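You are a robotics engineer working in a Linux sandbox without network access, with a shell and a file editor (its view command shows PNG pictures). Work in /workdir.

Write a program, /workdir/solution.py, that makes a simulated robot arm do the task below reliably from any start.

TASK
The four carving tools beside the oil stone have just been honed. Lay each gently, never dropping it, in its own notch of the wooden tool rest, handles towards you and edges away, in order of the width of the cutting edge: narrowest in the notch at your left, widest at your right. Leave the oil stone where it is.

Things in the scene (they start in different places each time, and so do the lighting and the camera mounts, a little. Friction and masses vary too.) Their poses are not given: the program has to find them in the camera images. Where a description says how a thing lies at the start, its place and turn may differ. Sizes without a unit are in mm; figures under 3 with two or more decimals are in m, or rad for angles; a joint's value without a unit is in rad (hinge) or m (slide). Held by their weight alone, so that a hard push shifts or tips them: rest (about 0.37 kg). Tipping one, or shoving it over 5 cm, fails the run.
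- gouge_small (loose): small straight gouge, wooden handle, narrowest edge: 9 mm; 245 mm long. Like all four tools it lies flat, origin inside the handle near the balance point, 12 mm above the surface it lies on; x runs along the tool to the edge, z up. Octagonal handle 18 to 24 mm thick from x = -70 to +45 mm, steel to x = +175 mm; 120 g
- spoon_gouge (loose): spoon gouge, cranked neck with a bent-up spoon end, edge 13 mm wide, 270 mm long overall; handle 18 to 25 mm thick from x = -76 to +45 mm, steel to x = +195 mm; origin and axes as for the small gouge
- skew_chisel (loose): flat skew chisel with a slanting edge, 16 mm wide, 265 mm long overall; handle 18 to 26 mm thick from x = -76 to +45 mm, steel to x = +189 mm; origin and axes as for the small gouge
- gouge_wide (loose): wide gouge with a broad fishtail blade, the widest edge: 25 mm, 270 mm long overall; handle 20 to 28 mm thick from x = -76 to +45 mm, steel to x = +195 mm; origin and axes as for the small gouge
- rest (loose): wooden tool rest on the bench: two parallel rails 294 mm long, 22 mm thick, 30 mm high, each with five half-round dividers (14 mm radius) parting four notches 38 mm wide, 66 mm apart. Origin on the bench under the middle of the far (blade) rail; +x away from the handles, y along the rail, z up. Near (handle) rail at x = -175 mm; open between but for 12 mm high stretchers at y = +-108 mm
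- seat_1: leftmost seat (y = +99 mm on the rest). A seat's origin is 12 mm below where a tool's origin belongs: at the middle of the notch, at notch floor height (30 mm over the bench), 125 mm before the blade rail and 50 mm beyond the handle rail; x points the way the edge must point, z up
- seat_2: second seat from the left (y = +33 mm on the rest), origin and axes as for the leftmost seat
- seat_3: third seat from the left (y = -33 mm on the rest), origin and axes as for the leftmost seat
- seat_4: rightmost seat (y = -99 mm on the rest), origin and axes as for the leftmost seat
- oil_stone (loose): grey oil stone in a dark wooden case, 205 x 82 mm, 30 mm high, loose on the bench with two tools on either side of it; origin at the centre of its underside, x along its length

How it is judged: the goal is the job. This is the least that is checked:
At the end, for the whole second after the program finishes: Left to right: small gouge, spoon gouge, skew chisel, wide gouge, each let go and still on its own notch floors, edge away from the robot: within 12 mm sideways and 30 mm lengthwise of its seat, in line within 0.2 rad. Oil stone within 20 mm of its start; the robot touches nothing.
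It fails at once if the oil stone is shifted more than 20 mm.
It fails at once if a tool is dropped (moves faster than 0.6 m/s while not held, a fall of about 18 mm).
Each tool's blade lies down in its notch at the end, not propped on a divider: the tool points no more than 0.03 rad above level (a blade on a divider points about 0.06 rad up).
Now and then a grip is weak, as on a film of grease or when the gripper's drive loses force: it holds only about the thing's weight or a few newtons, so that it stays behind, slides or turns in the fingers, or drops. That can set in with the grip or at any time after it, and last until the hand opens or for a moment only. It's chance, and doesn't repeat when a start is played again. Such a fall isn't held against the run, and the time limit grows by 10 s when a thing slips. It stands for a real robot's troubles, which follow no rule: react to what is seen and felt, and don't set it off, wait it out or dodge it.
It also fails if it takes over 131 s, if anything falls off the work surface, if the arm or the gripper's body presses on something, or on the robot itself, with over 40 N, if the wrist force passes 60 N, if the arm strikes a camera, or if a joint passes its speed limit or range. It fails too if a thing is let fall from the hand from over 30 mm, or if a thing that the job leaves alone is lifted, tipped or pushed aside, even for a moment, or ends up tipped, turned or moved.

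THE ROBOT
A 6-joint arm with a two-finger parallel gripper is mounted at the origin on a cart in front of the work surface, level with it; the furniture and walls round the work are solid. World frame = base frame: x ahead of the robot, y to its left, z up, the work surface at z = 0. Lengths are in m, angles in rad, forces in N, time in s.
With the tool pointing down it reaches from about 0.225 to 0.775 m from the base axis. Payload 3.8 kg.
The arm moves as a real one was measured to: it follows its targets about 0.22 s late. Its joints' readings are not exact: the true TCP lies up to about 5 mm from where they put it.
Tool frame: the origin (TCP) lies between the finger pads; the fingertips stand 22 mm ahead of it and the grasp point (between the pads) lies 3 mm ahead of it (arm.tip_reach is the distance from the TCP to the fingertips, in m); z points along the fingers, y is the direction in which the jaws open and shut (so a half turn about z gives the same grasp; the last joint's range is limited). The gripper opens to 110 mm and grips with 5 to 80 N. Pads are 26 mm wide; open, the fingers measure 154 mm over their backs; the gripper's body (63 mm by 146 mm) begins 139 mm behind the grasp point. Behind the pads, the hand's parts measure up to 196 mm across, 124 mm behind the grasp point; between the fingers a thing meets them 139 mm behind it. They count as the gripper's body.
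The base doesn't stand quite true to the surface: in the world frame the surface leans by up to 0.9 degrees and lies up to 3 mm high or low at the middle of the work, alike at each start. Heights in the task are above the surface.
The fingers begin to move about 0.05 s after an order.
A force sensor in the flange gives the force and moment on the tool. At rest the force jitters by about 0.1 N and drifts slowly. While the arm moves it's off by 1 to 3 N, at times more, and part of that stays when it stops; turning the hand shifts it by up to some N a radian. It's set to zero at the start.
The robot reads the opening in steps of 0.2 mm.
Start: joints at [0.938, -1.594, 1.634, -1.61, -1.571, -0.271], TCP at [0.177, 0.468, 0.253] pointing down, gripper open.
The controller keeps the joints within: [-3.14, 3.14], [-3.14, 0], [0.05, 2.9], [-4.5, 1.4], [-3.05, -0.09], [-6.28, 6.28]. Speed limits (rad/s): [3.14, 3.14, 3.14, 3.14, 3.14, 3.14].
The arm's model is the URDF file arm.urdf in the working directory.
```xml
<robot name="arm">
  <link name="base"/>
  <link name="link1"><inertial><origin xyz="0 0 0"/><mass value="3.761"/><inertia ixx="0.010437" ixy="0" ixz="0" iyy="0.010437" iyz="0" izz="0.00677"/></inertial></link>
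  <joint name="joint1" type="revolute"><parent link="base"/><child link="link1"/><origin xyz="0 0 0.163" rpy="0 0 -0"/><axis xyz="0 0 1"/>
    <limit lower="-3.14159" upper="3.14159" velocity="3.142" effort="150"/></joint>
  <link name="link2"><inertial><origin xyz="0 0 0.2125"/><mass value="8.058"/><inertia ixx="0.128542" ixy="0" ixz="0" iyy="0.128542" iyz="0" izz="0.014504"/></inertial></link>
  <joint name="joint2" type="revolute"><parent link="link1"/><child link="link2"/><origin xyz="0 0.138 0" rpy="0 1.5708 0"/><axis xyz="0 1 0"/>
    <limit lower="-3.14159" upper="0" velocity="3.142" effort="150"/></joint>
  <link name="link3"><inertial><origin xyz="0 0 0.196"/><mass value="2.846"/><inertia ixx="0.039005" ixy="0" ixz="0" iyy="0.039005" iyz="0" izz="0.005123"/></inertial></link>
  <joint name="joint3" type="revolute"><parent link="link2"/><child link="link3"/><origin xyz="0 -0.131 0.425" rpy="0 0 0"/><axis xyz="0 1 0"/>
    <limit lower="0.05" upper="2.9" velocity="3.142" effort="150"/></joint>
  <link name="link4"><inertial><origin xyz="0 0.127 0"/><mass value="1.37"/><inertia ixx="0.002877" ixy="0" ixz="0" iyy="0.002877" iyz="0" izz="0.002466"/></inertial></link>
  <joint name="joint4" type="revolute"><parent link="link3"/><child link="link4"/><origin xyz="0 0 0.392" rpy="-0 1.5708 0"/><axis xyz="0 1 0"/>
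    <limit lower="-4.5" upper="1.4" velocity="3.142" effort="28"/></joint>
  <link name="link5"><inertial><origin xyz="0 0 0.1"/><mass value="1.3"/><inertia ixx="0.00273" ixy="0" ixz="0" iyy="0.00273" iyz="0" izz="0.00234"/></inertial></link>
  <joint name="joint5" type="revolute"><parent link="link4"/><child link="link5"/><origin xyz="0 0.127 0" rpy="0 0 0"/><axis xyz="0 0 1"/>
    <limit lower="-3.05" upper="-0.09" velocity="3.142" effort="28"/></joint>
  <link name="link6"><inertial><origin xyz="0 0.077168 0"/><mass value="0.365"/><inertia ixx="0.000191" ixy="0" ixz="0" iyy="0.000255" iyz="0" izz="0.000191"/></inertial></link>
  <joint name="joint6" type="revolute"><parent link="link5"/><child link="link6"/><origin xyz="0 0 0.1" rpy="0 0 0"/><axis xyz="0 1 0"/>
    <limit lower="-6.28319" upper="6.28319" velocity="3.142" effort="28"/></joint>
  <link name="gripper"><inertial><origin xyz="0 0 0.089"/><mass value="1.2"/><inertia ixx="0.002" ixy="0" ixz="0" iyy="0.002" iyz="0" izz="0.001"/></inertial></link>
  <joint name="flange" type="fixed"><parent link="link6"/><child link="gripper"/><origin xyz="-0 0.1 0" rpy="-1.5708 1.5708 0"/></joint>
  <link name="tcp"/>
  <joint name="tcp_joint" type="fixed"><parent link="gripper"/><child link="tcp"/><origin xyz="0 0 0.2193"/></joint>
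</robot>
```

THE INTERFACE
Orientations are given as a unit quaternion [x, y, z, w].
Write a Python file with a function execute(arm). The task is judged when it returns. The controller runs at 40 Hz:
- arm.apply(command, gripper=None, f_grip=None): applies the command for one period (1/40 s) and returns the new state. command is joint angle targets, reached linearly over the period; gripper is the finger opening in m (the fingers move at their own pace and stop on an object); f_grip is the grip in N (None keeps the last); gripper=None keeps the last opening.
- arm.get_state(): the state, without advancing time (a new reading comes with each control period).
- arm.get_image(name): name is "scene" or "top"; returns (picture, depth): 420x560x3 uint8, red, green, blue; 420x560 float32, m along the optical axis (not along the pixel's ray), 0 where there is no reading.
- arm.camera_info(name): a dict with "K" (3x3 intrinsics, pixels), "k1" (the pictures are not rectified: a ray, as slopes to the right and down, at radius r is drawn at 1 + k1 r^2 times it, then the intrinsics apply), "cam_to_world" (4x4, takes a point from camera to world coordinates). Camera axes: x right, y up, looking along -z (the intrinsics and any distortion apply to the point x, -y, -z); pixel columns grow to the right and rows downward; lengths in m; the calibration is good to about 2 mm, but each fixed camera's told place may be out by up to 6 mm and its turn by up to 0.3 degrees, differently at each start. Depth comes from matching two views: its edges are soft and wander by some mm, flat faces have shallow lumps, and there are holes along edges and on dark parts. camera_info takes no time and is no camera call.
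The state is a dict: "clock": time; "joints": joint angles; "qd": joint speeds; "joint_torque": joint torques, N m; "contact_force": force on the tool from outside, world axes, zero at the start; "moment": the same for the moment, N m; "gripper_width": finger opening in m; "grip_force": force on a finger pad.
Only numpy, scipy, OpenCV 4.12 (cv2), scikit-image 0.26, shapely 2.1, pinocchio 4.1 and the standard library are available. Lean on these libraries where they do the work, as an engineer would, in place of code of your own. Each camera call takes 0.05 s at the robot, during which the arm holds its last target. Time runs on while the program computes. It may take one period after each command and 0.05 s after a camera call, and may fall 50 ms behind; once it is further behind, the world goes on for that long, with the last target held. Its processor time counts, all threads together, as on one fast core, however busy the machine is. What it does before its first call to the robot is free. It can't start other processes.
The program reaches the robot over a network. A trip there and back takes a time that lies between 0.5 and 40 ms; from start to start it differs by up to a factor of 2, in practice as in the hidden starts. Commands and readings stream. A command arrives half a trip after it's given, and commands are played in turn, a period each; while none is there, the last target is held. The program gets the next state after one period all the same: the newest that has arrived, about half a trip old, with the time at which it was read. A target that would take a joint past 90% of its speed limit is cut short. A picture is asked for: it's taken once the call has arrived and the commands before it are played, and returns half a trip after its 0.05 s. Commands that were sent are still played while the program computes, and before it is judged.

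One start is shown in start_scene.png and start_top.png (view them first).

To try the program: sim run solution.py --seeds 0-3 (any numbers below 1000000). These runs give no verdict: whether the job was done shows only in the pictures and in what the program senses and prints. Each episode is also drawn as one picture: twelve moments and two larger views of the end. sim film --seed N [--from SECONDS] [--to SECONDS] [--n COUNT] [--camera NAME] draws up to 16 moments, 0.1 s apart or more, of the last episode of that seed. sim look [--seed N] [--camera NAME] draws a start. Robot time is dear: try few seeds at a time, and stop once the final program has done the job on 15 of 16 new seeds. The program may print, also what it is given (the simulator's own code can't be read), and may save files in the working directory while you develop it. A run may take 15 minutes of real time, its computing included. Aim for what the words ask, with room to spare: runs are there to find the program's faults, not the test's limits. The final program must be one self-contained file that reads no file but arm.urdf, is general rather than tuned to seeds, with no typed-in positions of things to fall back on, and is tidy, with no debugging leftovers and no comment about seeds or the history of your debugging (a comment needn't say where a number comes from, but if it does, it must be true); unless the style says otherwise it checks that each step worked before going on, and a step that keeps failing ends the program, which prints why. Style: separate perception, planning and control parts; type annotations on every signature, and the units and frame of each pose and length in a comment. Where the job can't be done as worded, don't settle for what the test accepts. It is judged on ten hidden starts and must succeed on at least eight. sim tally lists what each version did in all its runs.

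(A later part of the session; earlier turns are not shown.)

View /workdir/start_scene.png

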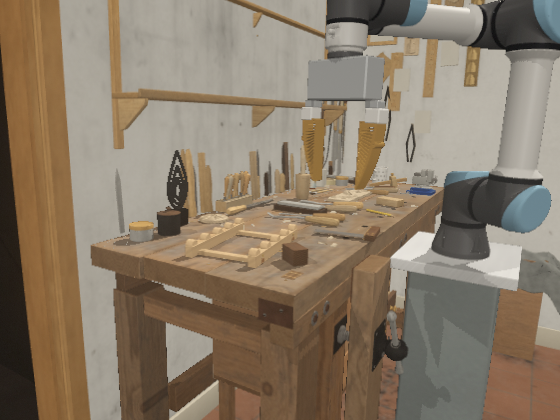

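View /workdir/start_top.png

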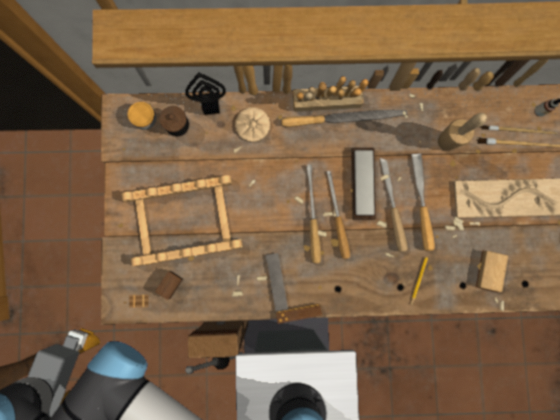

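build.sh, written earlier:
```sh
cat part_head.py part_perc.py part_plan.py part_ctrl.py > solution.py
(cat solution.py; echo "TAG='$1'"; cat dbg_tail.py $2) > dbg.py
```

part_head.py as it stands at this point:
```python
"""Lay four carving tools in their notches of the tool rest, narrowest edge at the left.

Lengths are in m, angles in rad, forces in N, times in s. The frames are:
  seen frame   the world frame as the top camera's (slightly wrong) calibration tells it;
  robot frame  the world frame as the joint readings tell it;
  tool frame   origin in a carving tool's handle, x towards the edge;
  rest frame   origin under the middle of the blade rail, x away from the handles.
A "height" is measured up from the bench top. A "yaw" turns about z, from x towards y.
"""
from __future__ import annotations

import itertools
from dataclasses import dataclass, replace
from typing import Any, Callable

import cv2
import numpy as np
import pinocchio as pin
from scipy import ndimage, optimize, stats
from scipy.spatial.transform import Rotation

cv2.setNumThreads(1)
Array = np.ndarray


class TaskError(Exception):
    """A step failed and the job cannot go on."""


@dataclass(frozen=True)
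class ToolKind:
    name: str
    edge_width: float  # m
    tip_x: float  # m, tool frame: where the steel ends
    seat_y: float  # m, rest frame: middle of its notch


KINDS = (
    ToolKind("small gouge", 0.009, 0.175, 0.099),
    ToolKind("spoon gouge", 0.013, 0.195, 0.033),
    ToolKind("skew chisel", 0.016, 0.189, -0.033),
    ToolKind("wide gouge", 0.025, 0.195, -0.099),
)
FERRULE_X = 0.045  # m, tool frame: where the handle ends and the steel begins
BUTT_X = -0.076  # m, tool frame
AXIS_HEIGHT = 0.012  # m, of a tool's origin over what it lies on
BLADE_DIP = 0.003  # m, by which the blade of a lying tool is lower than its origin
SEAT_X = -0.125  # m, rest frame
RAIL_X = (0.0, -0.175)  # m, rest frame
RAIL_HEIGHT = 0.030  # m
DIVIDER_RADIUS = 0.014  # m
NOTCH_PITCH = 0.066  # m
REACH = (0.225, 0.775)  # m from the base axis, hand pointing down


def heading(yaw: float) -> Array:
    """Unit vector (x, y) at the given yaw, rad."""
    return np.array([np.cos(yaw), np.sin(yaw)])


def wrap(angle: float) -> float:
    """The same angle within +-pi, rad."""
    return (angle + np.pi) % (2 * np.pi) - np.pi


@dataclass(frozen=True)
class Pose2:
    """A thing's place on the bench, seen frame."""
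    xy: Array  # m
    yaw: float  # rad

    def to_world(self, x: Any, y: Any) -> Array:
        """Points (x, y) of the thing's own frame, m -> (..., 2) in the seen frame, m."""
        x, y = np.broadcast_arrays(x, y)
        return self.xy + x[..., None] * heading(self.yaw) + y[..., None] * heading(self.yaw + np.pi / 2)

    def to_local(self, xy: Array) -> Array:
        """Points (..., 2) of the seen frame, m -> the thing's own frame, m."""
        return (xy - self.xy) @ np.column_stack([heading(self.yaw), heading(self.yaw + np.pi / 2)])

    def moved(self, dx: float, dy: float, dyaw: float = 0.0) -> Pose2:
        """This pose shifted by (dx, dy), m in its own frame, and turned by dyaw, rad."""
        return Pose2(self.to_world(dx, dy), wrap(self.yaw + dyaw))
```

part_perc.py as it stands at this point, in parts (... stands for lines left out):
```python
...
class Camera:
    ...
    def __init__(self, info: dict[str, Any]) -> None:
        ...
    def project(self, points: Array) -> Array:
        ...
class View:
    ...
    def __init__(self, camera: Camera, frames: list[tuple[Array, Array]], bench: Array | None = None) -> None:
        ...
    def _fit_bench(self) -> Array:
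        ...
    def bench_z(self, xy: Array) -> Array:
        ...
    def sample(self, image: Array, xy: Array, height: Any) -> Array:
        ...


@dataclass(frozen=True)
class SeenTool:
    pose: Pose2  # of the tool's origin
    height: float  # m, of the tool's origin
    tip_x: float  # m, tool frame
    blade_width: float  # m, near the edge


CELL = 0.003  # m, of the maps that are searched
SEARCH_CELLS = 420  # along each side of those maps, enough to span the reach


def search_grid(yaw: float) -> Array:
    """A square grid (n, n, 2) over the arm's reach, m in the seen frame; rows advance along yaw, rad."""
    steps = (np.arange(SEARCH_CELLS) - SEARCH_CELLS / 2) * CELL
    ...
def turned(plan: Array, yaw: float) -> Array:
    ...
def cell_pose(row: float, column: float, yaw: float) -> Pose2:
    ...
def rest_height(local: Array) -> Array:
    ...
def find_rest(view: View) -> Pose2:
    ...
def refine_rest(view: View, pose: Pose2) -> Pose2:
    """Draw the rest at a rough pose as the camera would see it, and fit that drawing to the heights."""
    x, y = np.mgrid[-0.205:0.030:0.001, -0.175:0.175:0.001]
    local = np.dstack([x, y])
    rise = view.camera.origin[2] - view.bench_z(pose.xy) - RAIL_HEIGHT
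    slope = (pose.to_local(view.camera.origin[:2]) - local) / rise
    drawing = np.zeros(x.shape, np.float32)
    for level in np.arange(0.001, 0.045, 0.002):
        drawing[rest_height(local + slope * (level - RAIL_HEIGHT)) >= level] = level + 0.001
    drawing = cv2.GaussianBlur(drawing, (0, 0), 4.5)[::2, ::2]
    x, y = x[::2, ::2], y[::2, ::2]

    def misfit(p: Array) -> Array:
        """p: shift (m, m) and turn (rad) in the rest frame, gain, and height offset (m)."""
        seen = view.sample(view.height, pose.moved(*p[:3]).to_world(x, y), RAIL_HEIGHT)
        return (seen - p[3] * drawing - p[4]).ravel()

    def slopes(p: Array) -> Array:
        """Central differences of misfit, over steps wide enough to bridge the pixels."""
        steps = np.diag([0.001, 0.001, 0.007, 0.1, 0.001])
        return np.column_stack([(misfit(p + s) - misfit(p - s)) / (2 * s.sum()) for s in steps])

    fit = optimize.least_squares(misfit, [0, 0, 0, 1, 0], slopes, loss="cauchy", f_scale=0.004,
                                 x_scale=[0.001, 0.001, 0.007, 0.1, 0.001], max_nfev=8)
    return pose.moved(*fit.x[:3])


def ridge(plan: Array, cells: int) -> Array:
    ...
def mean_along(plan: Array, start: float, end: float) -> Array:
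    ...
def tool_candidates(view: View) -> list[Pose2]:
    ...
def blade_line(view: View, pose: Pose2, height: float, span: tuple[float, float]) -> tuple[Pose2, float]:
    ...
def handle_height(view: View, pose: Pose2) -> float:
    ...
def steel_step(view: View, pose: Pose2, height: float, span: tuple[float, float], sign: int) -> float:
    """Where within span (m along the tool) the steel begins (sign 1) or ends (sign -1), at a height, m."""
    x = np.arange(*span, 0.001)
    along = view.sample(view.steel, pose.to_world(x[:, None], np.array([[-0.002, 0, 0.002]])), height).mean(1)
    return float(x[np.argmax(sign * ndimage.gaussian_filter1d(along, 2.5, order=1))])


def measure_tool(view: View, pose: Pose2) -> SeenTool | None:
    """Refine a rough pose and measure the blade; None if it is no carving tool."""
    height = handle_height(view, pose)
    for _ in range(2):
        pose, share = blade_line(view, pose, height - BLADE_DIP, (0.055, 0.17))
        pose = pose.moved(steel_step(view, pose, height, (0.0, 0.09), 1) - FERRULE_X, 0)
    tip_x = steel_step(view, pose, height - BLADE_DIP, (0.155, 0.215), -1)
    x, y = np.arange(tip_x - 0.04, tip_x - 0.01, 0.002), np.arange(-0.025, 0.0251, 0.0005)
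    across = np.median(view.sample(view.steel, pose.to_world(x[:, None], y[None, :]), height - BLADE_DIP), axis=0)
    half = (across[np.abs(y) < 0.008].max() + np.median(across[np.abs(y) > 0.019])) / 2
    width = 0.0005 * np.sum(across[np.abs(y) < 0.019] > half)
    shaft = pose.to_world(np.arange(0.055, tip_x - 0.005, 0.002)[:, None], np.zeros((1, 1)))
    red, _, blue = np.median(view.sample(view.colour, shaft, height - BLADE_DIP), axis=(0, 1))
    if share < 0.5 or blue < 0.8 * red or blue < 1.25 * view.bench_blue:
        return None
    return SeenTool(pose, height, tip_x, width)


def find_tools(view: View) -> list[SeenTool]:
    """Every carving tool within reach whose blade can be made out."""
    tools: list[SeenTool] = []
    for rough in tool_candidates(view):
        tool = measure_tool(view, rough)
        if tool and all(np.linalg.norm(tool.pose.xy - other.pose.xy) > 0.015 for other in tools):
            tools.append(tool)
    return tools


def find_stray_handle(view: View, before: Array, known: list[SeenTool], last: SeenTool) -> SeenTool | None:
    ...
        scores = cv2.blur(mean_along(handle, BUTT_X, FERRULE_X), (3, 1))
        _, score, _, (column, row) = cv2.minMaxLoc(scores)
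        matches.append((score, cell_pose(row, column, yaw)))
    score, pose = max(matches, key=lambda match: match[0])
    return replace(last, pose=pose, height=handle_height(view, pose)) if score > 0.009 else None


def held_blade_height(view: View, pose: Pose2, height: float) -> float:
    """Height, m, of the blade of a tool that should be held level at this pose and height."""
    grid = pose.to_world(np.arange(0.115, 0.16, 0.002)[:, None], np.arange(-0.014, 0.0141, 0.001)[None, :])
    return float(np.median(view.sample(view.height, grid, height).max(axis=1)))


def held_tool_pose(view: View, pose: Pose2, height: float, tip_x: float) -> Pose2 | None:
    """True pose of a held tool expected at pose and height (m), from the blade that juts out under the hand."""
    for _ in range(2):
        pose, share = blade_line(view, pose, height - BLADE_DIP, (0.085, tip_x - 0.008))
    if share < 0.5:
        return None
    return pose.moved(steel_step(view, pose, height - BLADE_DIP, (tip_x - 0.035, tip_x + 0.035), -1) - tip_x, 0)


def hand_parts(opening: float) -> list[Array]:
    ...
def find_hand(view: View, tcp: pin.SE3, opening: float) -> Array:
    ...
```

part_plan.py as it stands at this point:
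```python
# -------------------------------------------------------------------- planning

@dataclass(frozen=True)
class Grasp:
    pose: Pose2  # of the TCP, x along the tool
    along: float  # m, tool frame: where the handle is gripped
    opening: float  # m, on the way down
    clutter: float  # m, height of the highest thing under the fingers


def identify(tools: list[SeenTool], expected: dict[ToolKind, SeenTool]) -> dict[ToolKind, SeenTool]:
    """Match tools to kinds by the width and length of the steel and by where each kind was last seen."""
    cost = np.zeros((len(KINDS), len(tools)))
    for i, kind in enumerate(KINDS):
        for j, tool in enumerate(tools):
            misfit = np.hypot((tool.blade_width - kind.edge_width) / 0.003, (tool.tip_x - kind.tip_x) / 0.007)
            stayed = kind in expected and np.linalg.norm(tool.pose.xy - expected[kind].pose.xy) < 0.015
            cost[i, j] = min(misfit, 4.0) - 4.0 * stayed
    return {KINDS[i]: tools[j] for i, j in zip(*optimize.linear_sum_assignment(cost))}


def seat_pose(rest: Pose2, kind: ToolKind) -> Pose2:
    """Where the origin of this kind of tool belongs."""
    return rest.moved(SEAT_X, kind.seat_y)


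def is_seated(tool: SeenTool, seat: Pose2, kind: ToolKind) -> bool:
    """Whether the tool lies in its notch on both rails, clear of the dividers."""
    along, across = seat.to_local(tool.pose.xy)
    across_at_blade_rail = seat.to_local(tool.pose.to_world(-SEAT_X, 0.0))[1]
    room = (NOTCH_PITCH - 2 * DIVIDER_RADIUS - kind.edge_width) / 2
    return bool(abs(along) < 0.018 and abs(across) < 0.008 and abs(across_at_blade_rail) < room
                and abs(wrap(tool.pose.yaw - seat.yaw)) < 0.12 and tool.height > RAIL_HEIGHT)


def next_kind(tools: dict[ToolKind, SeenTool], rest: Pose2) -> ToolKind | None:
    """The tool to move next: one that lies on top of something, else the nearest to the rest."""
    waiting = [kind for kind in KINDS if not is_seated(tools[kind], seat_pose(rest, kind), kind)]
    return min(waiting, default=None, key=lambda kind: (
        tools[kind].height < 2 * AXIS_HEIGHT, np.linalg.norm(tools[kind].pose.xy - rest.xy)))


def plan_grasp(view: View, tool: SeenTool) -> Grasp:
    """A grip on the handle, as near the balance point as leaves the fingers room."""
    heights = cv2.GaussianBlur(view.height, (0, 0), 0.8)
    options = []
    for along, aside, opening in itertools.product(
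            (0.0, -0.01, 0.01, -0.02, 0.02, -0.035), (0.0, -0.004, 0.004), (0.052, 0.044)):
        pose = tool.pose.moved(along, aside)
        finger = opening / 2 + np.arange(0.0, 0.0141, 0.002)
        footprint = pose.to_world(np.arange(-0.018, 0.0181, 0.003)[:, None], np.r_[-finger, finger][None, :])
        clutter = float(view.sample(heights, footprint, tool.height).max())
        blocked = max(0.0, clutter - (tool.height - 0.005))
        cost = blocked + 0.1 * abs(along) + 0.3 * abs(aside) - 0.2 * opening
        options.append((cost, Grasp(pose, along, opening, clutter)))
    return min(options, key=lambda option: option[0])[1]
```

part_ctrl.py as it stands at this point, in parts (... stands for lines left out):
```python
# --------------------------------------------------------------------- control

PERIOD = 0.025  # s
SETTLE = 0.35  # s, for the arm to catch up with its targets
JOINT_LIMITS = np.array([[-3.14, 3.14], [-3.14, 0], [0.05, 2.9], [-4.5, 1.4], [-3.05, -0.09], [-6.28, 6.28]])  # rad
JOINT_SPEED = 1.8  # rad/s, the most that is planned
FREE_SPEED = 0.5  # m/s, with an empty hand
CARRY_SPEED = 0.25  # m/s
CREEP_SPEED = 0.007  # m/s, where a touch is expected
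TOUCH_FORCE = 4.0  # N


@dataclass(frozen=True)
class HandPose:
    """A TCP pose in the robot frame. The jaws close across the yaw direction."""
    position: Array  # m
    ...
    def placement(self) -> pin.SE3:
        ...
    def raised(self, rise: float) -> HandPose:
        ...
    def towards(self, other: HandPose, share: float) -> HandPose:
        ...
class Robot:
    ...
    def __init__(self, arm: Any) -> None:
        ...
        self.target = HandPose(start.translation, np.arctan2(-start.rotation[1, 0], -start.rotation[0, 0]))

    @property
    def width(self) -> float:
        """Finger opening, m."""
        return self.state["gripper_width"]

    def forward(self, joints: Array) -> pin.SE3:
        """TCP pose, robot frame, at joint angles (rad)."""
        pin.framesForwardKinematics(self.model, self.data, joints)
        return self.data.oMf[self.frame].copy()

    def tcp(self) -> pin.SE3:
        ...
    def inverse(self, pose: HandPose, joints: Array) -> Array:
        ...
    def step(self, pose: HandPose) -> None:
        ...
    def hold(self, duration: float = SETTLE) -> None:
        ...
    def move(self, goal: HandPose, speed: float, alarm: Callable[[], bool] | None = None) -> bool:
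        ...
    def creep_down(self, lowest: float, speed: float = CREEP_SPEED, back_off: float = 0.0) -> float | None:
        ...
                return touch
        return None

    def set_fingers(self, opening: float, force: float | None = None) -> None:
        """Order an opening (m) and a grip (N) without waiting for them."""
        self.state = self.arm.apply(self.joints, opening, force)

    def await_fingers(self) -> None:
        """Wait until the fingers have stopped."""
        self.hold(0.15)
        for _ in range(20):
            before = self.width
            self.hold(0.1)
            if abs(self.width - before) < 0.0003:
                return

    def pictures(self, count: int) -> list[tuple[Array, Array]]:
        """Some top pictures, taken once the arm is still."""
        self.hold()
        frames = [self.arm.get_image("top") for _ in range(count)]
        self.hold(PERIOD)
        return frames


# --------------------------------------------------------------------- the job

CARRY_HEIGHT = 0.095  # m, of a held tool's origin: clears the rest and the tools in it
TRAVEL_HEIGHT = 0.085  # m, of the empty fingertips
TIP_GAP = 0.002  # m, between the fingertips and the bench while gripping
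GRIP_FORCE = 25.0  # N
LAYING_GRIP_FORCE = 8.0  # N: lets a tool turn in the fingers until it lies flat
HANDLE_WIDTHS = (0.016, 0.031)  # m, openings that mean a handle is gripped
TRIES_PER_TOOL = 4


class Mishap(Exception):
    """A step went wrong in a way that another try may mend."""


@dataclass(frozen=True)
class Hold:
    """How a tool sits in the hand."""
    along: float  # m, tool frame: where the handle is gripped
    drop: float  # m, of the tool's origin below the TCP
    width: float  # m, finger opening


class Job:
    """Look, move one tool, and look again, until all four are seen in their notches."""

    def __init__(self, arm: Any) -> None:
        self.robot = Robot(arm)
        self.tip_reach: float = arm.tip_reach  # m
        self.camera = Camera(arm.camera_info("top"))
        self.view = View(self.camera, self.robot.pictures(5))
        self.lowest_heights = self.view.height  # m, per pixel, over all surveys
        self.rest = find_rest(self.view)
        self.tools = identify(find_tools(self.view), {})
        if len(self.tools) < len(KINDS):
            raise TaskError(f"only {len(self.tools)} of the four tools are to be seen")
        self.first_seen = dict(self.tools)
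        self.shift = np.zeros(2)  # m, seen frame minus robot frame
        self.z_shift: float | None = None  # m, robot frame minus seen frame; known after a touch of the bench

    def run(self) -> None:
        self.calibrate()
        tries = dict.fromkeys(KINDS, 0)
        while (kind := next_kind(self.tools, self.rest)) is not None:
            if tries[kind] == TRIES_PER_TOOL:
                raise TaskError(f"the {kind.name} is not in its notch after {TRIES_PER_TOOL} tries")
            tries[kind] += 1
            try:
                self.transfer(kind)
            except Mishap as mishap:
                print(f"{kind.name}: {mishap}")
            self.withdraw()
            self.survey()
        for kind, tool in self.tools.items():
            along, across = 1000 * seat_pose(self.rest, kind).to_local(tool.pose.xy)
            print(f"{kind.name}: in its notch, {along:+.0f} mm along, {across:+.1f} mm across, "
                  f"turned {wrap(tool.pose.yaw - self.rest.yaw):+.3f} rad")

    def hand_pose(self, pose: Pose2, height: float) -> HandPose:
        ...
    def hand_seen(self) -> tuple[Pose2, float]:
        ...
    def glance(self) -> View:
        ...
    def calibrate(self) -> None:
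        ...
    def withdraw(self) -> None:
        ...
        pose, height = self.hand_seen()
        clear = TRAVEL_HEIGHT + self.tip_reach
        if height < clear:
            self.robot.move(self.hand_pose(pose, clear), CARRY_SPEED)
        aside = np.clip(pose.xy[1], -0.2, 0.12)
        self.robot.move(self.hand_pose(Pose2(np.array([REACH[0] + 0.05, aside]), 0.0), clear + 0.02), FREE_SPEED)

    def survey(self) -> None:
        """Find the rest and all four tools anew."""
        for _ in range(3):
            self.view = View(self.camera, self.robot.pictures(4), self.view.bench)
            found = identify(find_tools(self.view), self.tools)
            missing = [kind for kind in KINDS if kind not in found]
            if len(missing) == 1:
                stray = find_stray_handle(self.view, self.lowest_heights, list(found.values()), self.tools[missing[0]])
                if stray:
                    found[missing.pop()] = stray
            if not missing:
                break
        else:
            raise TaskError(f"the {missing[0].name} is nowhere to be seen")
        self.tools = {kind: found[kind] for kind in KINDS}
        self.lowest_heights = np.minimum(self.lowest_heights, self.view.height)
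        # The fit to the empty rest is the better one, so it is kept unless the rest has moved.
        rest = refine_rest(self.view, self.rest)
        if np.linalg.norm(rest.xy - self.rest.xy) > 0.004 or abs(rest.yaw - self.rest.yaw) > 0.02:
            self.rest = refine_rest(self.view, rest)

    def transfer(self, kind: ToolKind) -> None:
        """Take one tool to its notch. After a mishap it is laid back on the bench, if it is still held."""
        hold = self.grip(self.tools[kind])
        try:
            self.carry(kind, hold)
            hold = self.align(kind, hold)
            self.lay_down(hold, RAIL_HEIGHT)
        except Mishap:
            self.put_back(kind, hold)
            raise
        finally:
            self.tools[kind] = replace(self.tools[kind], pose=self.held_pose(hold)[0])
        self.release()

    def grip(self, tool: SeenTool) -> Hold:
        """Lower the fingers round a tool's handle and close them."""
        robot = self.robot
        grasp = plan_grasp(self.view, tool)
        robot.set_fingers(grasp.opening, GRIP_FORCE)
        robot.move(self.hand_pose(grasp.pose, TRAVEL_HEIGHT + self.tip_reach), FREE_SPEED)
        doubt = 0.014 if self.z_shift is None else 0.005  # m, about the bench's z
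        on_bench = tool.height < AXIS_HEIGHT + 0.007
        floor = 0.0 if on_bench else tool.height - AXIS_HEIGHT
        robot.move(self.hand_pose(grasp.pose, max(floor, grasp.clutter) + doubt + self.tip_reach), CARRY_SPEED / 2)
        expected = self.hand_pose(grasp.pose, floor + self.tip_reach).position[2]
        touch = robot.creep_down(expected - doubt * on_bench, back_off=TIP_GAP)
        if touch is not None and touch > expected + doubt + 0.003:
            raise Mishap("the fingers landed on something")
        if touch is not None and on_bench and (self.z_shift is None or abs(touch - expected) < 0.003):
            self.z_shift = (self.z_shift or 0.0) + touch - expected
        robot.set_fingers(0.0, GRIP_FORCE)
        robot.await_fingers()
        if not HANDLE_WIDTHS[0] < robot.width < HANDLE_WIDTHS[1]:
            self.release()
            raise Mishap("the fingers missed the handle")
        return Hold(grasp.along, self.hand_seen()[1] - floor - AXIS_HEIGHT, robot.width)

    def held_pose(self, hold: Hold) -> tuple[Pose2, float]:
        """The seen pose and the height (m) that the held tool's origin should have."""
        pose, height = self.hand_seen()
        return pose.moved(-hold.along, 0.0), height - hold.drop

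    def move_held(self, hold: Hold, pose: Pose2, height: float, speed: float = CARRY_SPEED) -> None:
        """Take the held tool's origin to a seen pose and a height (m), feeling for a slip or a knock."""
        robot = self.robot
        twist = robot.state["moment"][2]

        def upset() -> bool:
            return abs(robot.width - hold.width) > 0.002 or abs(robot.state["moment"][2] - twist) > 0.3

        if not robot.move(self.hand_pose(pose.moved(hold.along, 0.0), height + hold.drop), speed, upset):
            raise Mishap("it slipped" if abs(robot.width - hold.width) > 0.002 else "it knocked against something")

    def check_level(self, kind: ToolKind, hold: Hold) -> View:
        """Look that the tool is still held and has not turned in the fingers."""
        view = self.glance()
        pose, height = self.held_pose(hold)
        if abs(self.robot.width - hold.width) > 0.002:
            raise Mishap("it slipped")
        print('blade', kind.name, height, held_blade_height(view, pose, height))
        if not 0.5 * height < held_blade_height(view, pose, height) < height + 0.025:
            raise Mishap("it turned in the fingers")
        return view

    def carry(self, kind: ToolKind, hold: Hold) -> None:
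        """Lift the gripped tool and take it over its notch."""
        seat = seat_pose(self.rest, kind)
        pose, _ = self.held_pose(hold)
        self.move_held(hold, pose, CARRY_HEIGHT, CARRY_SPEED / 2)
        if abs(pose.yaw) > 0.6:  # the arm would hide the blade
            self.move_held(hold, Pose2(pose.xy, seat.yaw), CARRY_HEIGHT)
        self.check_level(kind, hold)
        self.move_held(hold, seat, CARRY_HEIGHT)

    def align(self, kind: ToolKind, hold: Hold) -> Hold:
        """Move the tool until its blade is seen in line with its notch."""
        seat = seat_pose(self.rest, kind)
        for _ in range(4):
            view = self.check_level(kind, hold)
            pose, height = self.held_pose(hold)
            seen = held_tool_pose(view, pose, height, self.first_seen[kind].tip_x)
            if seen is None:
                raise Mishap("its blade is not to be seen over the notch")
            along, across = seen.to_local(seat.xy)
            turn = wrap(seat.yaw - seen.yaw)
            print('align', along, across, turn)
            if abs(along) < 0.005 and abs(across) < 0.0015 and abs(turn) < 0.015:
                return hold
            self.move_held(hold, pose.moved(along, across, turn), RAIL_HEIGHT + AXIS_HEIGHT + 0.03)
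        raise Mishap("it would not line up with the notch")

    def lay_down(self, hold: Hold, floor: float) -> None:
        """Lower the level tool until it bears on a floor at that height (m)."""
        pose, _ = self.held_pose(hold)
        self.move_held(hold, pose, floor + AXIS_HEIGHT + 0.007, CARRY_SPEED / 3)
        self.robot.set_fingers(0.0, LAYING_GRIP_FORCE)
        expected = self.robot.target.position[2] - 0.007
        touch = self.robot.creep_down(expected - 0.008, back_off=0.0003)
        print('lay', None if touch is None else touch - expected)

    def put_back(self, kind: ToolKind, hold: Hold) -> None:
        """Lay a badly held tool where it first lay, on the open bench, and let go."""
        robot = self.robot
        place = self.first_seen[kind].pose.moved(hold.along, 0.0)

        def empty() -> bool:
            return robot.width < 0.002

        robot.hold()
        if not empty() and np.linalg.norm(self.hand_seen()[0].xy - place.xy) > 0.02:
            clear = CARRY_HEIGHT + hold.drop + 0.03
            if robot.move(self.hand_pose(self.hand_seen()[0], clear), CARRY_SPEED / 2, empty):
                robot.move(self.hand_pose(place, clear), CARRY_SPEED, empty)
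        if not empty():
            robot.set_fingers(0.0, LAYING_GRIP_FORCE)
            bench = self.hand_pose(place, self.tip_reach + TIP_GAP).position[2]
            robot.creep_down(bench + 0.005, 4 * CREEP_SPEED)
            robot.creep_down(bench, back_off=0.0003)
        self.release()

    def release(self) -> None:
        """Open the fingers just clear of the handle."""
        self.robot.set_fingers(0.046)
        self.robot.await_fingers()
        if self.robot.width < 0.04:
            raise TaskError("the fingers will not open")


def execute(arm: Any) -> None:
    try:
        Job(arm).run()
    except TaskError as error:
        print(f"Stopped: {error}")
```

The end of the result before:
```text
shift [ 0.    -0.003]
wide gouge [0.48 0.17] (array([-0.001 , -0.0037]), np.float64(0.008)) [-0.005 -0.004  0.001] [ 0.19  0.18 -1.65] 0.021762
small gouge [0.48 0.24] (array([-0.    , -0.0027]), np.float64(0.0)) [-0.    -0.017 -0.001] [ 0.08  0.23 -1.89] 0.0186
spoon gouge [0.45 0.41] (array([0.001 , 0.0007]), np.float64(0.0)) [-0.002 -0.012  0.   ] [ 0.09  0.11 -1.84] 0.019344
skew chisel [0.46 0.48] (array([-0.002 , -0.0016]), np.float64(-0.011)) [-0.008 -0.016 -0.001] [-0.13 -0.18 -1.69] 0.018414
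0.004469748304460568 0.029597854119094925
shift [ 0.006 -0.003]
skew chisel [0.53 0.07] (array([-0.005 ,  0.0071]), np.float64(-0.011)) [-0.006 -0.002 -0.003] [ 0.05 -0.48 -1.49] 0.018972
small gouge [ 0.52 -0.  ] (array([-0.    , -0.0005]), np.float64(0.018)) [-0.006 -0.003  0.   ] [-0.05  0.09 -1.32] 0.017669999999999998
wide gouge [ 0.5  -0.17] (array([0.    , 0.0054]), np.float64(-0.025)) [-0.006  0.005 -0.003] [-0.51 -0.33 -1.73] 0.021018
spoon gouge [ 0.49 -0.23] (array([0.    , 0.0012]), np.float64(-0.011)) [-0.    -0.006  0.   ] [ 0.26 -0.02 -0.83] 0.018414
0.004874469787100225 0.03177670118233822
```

```bash
cd /workdir; python3 - <<'E'
def sub(s,a,b):
    assert s.count(a)==1,(a,s.count(a)); return s.replace(a,b)
def between(s,a,b,new):
    i=s.index(a);j=s.index(b,i);return s[:i]+new+s[j:]
h=open('part_head.py').read()
h=sub(h,"optimize, stats","optimize, special, stats")
h=sub(h,"AXIS_HEIGHT =","BALANCE_X = -0.005  # m, tool frame: about where a tool balances\nAXIS_HEIGHT =")
open('part_head.py','w').write(h)

s=open('part_perc.py').read()
s=sub(s,"    blade_width: float  # m, near the edge\n","    edge_width: float  # m, of the steel near the edge\n    mid_width: float  # m, of the steel over MID_BLADE\n")
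s=sub(s,"CELL = 0.003","MID_BLADE = (0.115, 0.16)  # m, tool frame: a stretch that the hand does not hide\nDEPTH_BLUR = 0.0052  # m, standard deviation by which the depth picture smears edges\nCELL = 0.003")
s=sub(s,"(0, 0), 4.5)","(0, 0), DEPTH_BLUR / 0.001)")
s=between(s,"def measure_tool","def find_tools",'''def steel_width(view: View, pose: Pose2, height: float, span: tuple[float, float]) -> float:
    """Width, m, of the steel over span (m along the tool) at a height, m."""
    x, y = np.arange(*span, 0.002), np.arange(-0.025, 0.0251, 0.0005)
    across = np.median(view.sample(view.steel, pose.to_world(x[:, None], y[None, :]), height), axis=0)
    half = (across[np.abs(y) < 0.008].max() + np.median(across[np.abs(y) > 0.019])) / 2
    return 0.0005 * float(np.sum(across[np.abs(y) < 0.019] > half))


def measure_tool(view: View, pose: Pose2) -> SeenTool | None:
    """Refine a rough pose and measure the blade; None if it is no carving tool."""
    height = handle_height(view, pose)
    level = height - BLADE_DIP
    for _ in range(2):
        pose, share = blade_line(view, pose, level, (0.055, 0.17))
        pose = pose.moved(steel_step(view, pose, height, (0.0, 0.09), 1) - FERRULE_X, 0)
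    tip_x = steel_step(view, pose, level, (0.155, 0.215), -1)
    shaft = pose.to_world(np.arange(0.055, tip_x - 0.005, 0.002)[:, None], np.zeros((1, 1)))
    red, _, blue = np.median(view.sample(view.colour, shaft, level), axis=(0, 1))
    if share < 0.5 or blue < 0.8 * red or blue < 1.25 * view.bench_blue:
        return None
    return SeenTool(pose, height, tip_x, steel_width(view, pose, level, (tip_x - 0.04, tip_x - 0.01)),
                    steel_width(view, pose, level, MID_BLADE))


''')
s=between(s,"def held_blade_height","def held_tool_pose",'''def held_blade_height(view: View, pose: Pose2, height: float, width: float) -> float:
    """Height, m, of the middle of a blade of that width (m) that should be level at this pose and height (m)."""
    y = np.arange(-0.03, 0.0301, 0.001)
    strip = view.sample(view.height, pose.to_world(np.arange(*MID_BLADE, 0.002)[:, None], y[None, :]), height)
    peak = strip[:, np.abs(y) < 0.016].max(axis=1)
    ground = np.minimum((strip[:, y < 0].min(axis=1) + strip[:, y > 0].min(axis=1)) / 2, peak)
    # The depth picture blends a narrow blade with what lies under it.
    share = special.erf(max(width, 0.008) / (2 * np.sqrt(2) * DEPTH_BLUR))
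    return float(np.median(ground + (peak - ground) / share))


''')
open('part_perc.py','w').write(s)

s=open('part_plan.py').read()
s=sub(s,"tool.blade_width","tool.edge_width")
s=sub(s,"    return {KINDS[i]: tools[j] for i, j in zip(*optimize.linear_sum_assignment(cost))}","    return {KINDS[i]: tools[j] for i, j in zip(*optimize.linear_sum_assignment(cost)) if cost[i, j] < 4.0}")
s=sub(s,"""    for along, aside, opening in itertools.product(
            (0.0, -0.01, 0.01, -0.02, 0.02, -0.035), (0.0, -0.004, 0.004), (0.052, 0.044)):
        pose""","""    for off_balance, aside, opening in itertools.product(
            (0.0, -0.01, 0.01, -0.02, 0.02, -0.035), (0.0, -0.004, 0.004), (0.052, 0.044, 0.036)):
        along = BALANCE_X + off_balance
        pose""")
s=sub(s,"0.1 * abs(along)","0.1 * abs(off_balance)")
open('part_plan.py','w').write(s)

s=open('part_ctrl.py').read()
s=sub(s,"TOUCH_FORCE =","FINGER_SPEED = 0.06  # m/s, of the opening, next to a tool\nTOUCH_FORCE =")
s=sub(s,"CREEP_SPEED = 0.007","CREEP_SPEED = 0.008")
s=sub(s,"FREE_SPEED = 0.5 ","FREE_SPEED = 0.6 ")
s=between(s,"    def await_fingers","    def pictures",'''    def ease_fingers(self, opening: float) -> None:
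        """Move the fingers slowly to an opening (m), or until they meet something, and wait for them."""
        count = int(abs(opening - self.width) / (FINGER_SPEED * PERIOD)) + 2
        for order in np.linspace(self.width, opening, count):
            self.set_fingers(order)
            if self.width - order > 0.015:
                self.set_fingers(opening)
                break
        for _ in range(20):
            before = self.width
            self.hold(0.1)
            if abs(self.width - before) < 0.0003:
                return

''')
s=sub(s,'''    def forward(''','''    @property
    def grip_force(self) -> float:
        """Force on a finger pad, N."""
        return self.state["grip_force"]

    def forward(''')
s=sub(s,"LAYING_GRIP_FORCE = 8.0","LAYING_GRIP_FORCE = 6.0")
s=sub(s,"(0.016, 0.031)","(0.014, 0.031)")
s=sub(s,"TRIES_PER_TOOL = 4","SLIP_WIDTH = 0.0005  # m, change of the opening that tells of a slip\nKNOCK_MOMENT = 0.12  # N m about z, that tells of a blade meeting something\nTRIES_PER_TOOL = 4")
s=sub(s,'''    width: float  # m, finger opening
''','')
s=sub(s,'''    along: float  # m, tool frame: where the handle is gripped
    drop''','''    kind: ToolKind
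    along: float  # m, tool frame: where the handle is gripped
    drop''')
s=sub(s,"self.survey()","self.survey(kind)")
s=between(s,"    def survey(","        # The fit to the empty",'''    def survey(self, handled: ToolKind) -> None:
        """Find the rest and the tools anew, after one of them was handled."""
        for _ in range(3):
            self.view = View(self.camera, self.robot.pictures(4), self.view.bench)
            found = identify(find_tools(self.view), self.tools)
            for kind in sorted(set(KINDS) - set(found), key=lambda other: other != handled):
                others = [found.get(other, self.tools[other]) for other in KINDS if other != kind]
                stray = find_stray_handle(self.view, self.lowest_heights, others, self.tools[kind])
                if stray:
                    found[kind] = stray
            missing = set(KINDS) - set(found)
            # A fallen tool may hide another, which will show again once that is picked up.
            if not missing or (handled in found and next_kind(found, self.rest)):
                break
        else:
            raise TaskError(f"the {missing.pop().name} is nowhere to be seen")
        self.tools.update(found)
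        self.in_sight = found
        self.lowest_heights = np.minimum(self.lowest_heights, self.view.height)
''')
s=sub(s,"next_kind(self.tools, self.rest)) is","next_kind(self.in_sight, self.rest)) is")
s=sub(s,"        self.first_seen = dict(self.tools)\n","        self.first_seen = dict(self.tools)\n        self.in_sight = dict(self.tools)  # the tools that the last survey showed\n")
s=between(s,"    def transfer(","def execute",'''    def transfer(self, kind: ToolKind) -> None:
        """Take one tool to its notch. After a mishap it is laid back on the bench, if it is still held."""
        hold = self.grip(kind)
        try:
            self.carry(hold)
            self.align(hold)
            self.lay_down(hold)
        except Mishap:
            self.put_back(hold)
            raise
        finally:
            self.tools[kind] = replace(self.tools[kind], pose=self.held_pose(hold)[0])
        self.release()

    def grip(self, kind: ToolKind) -> Hold:
        """Lower the fingers round a tool's handle and close them."""
        robot, tool = self.robot, self.tools[kind]
        grasp = plan_grasp(self.view, tool)
        robot.set_fingers(grasp.opening, GRIP_FORCE)
        robot.move(self.hand_pose(grasp.pose, TRAVEL_HEIGHT + self.tip_reach), FREE_SPEED)
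        doubt = 0.016 if self.z_shift is None else 0.007  # m, about the bench's z
        on_bench = tool.height < AXIS_HEIGHT + 0.007
        floor = 0.0 if on_bench else tool.height - AXIS_HEIGHT
        robot.move(self.hand_pose(grasp.pose, max(floor, grasp.clutter) + doubt + self.tip_reach), CARRY_SPEED / 2)
        expected = self.hand_pose(grasp.pose, floor + self.tip_reach).position[2]
        touch = robot.creep_down(expected - doubt * on_bench, back_off=TIP_GAP)
        if touch is not None and touch > expected + doubt + 0.003:
            raise Mishap("the fingers landed on something")
        if touch is not None and on_bench and (self.z_shift is None or abs(touch - expected) < 0.003):
            self.z_shift = (self.z_shift or 0.0) + touch - expected
        for _ in range(2):
            robot.ease_fingers(0.0)
            if HANDLE_WIDTHS[0] < robot.width < HANDLE_WIDTHS[1] and robot.grip_force > GRIP_FORCE / 2:
                return Hold(kind, grasp.along, self.hand_seen()[1] - floor - AXIS_HEIGHT)
            print(f"{kind.name}: poor grip, {1000 * robot.width:.1f} mm wide at {robot.grip_force:.1f} N")
            robot.ease_fingers(grasp.opening)
        raise Mishap("the fingers get no hold of the handle")

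    def held_pose(self, hold: Hold) -> tuple[Pose2, float]:
        """The seen pose and the height (m) that the held tool's origin should have."""
        pose, height = self.hand_seen()
        return pose.moved(-hold.along, 0.0), height - hold.drop

    def move_held(self, hold: Hold, pose: Pose2, height: float, speed: float = CARRY_SPEED) -> None:
        """Take the held tool's origin to a seen pose and a height (m); stop and look if the grip changes."""
        robot = self.robot
        goal = self.hand_pose(pose.moved(hold.along, 0.0), height + hold.drop)
        for _ in range(3):
            width, twist = robot.width, robot.state["moment"][2]
            if width < HANDLE_WIDTHS[0]:
                raise Mishap("it slipped out of the fingers")

            def knocked() -> bool:
                return abs(robot.state["moment"][2] - twist) > KNOCK_MOMENT

            if robot.move(goal, speed, lambda: abs(robot.width - width) > SLIP_WIDTH or knocked()):
                return
            print(f"{hold.kind.name}: the grip changed, to {1000 * robot.width:.1f} mm at {robot.grip_force:.1f} N")
            if knocked():
                raise Mishap("it knocked against something")
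            self.check_level(hold)
        raise Mishap("it keeps slipping")

    def check_level(self, hold: Hold) -> View:
        """Look that the tool is still held and has not turned in the fingers."""
        view = self.glance()
        if self.robot.width < HANDLE_WIDTHS[0]:
            raise Mishap("it slipped out of the fingers")
        pose, height = self.held_pose(hold)
        blade = held_blade_height(view, pose, height, self.tools[hold.kind].mid_width)
        if abs(blade - (height - BLADE_DIP)) > 0.02:
            raise Mishap("it is not level in the fingers")
        return view

    def carry(self, hold: Hold) -> None:
        """Lift the gripped tool and take it over its notch."""
        seat = seat_pose(self.rest, hold.kind)
        pose, height = self.held_pose(hold)
        self.move_held(hold, pose, max(CARRY_HEIGHT, height + 0.04), CARRY_SPEED / 2)
        if abs(pose.yaw) > 0.6:  # the arm would hide the blade
            self.move_held(hold, Pose2(pose.xy, seat.yaw), CARRY_HEIGHT)
        self.check_level(hold)
        self.move_held(hold, seat, CARRY_HEIGHT)

    def align(self, hold: Hold) -> None:
        """Move the tool until its blade is seen in line with its notch."""
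        seat = seat_pose(self.rest, hold.kind)
        for _ in range(5):
            view = self.check_level(hold)
            pose, height = self.held_pose(hold)
            seen = held_tool_pose(view, pose, height, self.first_seen[hold.kind].tip_x)
            if seen is None:
                raise Mishap("its blade is not to be seen over the notch")
            along, across = seen.to_local(seat.xy)
            turn = wrap(seat.yaw - seen.yaw)
            if abs(along) < 0.005 and abs(across) < 0.002 and abs(across - SEAT_X * turn) < 0.002:
                return
            self.move_held(hold, pose.moved(along, across, turn), RAIL_HEIGHT + AXIS_HEIGHT + 0.03)
        raise Mishap("it would not line up with the notch")

    def lay_down(self, hold: Hold) -> None:
        """Lower the aligned tool until the rails bear it."""
        pose, _ = self.held_pose(hold)
        self.move_held(hold, pose, RAIL_HEIGHT + AXIS_HEIGHT + 0.007, CARRY_SPEED / 3)
        self.robot.set_fingers(0.0, LAYING_GRIP_FORCE)
        if self.robot.creep_down(self.robot.target.position[2] - 0.02, back_off=0.0003) is None:
            print(f"{hold.kind.name}: the rails were not felt, though the hand went below their level")

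    def put_back(self, hold: Hold) -> None:
        """Lay a badly held tool where it first lay, on the open bench, and let go."""
        robot = self.robot
        place = self.first_seen[hold.kind].pose.moved(hold.along, 0.0)

        def empty() -> bool:
            return robot.width < 0.002

        here, _ = self.hand_seen()
        if not empty() and np.linalg.norm(here.xy - place.xy) > 0.015:
            clear = CARRY_HEIGHT + hold.drop + 0.03
            if robot.move(self.hand_pose(here, clear), CARRY_SPEED / 2, empty):
                robot.move(self.hand_pose(place, clear), CARRY_SPEED, empty)
        if not empty():
            bench = self.hand_pose(place, self.tip_reach + TIP_GAP).position[2]
            robot.set_fingers(0.0, LAYING_GRIP_FORCE)
            robot.creep_down(bench + 0.008, 4 * CREEP_SPEED)
            robot.creep_down(bench, back_off=0.0003)
        self.release()

    def release(self) -> None:
        """Open the fingers just clear of the handle."""
        opening = max(self.robot.width, HANDLE_WIDTHS[0]) + 0.02
        self.robot.ease_fingers(opening)
        if self.robot.width < opening - 0.005:
            raise TaskError("the fingers will not open")


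''')
open('part_ctrl.py','w').write(s)
s=open('part_plan.py').read()
s=sub(s,"[kind for kind in KINDS if not is_seated(tools[kind], seat","[kind for kind, tool in tools.items() if not is_seated(tool, seat")
open('part_plan.py','w').write(s)
E
cat > hook.py <<'E'
_hb=held_blade_height
def held_blade_height(v,p,h,w):
    r=_hb(v,p,h,w);print(f'  blade {1000*(r-h+BLADE_DIP):+.0f} at {1000*h:.0f} w{1000*w:.1f}',end='');return r
E
cat > odd.py <<'E'
# dev only: after the first pick, gently lay the tool at an awkward place, then let the program recover
_al=Job.carry;_n=[0]
def _carry(self,hold):
    _n[0]+=1
    if _n[0] not in CASES: return _al(self,hold)
    case=CASES[_n[0]];pose,_=self.held_pose(hold);self.move_held(hold,pose,0.11,.12)
    ys=sorted(self.first_seen.values(),key=lambda t:t.pose.xy[1])
    v=self.view;g=search_grid(0.);m=(v.sample(v.steel,g,.03)>130)&(abs(v.sample(v.height,g,.03)-.03)<.008)
    m=ndimage.binary_opening(m,iterations=5)&(abs(g[...,1]-(ys[1].pose.xy[1]+ys[2].pose.xy[1])/2)<.06)&(g[...,0]<.75);c=g[m].mean(0)
    if case=='stone': p,h=Pose2(c-[.06,0],0.05),.045
    if case=='rest': p,h=self.rest.moved(SEAT_X-.005,-0.02,.35),.06
    if case=='skew': p,h=Pose2(self.rest.moved(SEAT_X,0).xy*[0,1]+[.36,0],1.3),.03
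    if case=='wrong': p,h=seat_pose(self.rest,KINDS[(KINDS.index(hold.kind)+1)%4]).moved(.03,0),.045
    self.move_held(hold,p,0.11);self.move_held(hold,p,h+.015,.08);self.robot.set_fingers(0,6.);self.robot.creep_down(self.robot.target.position[2]-.04,back_off=.0003)
    self.release();self.robot.move(self.robot.target.raised(.06),.2);self.robot.ease_fingers(0.);raise Mishap('TEST '+case)
Job.carry=_carry
_sv=Job.survey
def _survey(self,k):
    _sv(self,k);print('\n',round(self.robot.state['clock'],1),[(q.name[:5],t.pose.xy.round(3).tolist(),round(float(t.pose.yaw),2),round(t.height,3)) for q,t in self.in_sight.items() if q==k],len(self.in_sight))
Job.survey=_survey
E
(cat hook.py; echo "CASES={1:'stone',4:'rest'}"; cat odd.py) > x.py; sh build.sh b x.py; sim run dbg.py --seeds 4-5
```

```text
seed 4: ran (92.29 s, 3.22 s of it while the program computed)
  peaks (forces smoothed over 0.04 s; joint_speed as a share of its limit): {'wrist_N': 9.0, 'joint_speed': 0.54}
  printed:
    wide gouge: TEST stone
    
     21.9 [('wide ', [0.554, -0.15], -0.0, 0.046)] 4
      blade -3 at 95 w23.0  blade -2 at 95 w23.0  blade -3 at 72 w23.0
     36.1 [('wide ', [0.467, 0.147], -0.17, 0.042)] 4
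      blade +1 at 95 w17.0  blade -2 at 95 w17.0  blade -2 at 72 w17.0
     52.0 [('skew ', [0.479, 0.21], -0.16, 0.043)] 4
    spoon gouge: TEST rest
    
     71.0 [('spoon', [0.486, 0.277], -0.12, 0.04)] 4
      blade +15 at 95 w10.0  blade +12 at 95 w10.0  blade +2 at 72 w10.0
     90.5 [('small', [0.499, 0.341], -0.17, 0.04)] 4
    small gouge: in its notch, -1 mm along, +0.5 mm across, turned -0.006 rad
    spoon gouge: in its notch, -2 mm along, +1.9 mm across, turned +0.036 rad
    skew chisel: in its notch, -0 mm along, -0.0 mm across, turned -0.001 rad
    wide gouge: in its notch, -1 mm along, +1.8 mm across, turned -0.005 rad
    data/rb_6667
seed 5: ran (116.56 s, 4.04 s of it while the program computed)
  peaks (forces smoothed over 0.04 s; joint_speed as a share of its limit): {'wrist_N': 9.96, 'joint_speed': 0.52}
  printed:
    small gouge: TEST stone
    
     21.7 [('small', [0.522, 0.303], -0.0, 0.04)] 4
      blade +3 at 95 w9.5  blade +3 at 95 w9.5  blade +5 at 72 w9.5
     39.6 [('small', [0.515, -0.088], -0.11, 0.042)] 4
      blade +5 at 95 w8.5  blade +0 at 95 w8.5  blade +10 at 72 w8.5
     57.7 [('spoon', [0.521, -0.156], -0.07, 0.042)] 4
    wide gouge: TEST rest
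    
     81.8 [('wide ', [0.507, -0.211], 0.26, 0.044)] 4
      blade +3 at 95 w23.0  blade +2 at 95 w23.0
     94.2 [('wide ', [0.51, -0.29], -0.07, 0.041)] 4
      blade -2 at 95 w16.5  blade +1 at 95 w16.5  blade -2 at 72 w16.5
     114.6 [('skew ', [0.516, -0.221], -0.07, 0.042)] 4
    small gouge: in its notch, -10 mm along, -1.5 mm across, turned -0.030 rad
    spoon gouge: in its notch, +1 mm along, -2.9 mm across, turned +0.017 rad
    skew chisel: in its notch, +1 mm along, -0.0 mm across, turned +0.002 rad
    wide gouge: in its notch, +0 mm along, -2.8 mm across, turned +0.005 rad
    data/rb_6714
seed 4 drawn, picture: /workdir/pics/film_13_4.png
seed 5 drawn, picture: /workdir/pics/film_13_5.png
2 run
```

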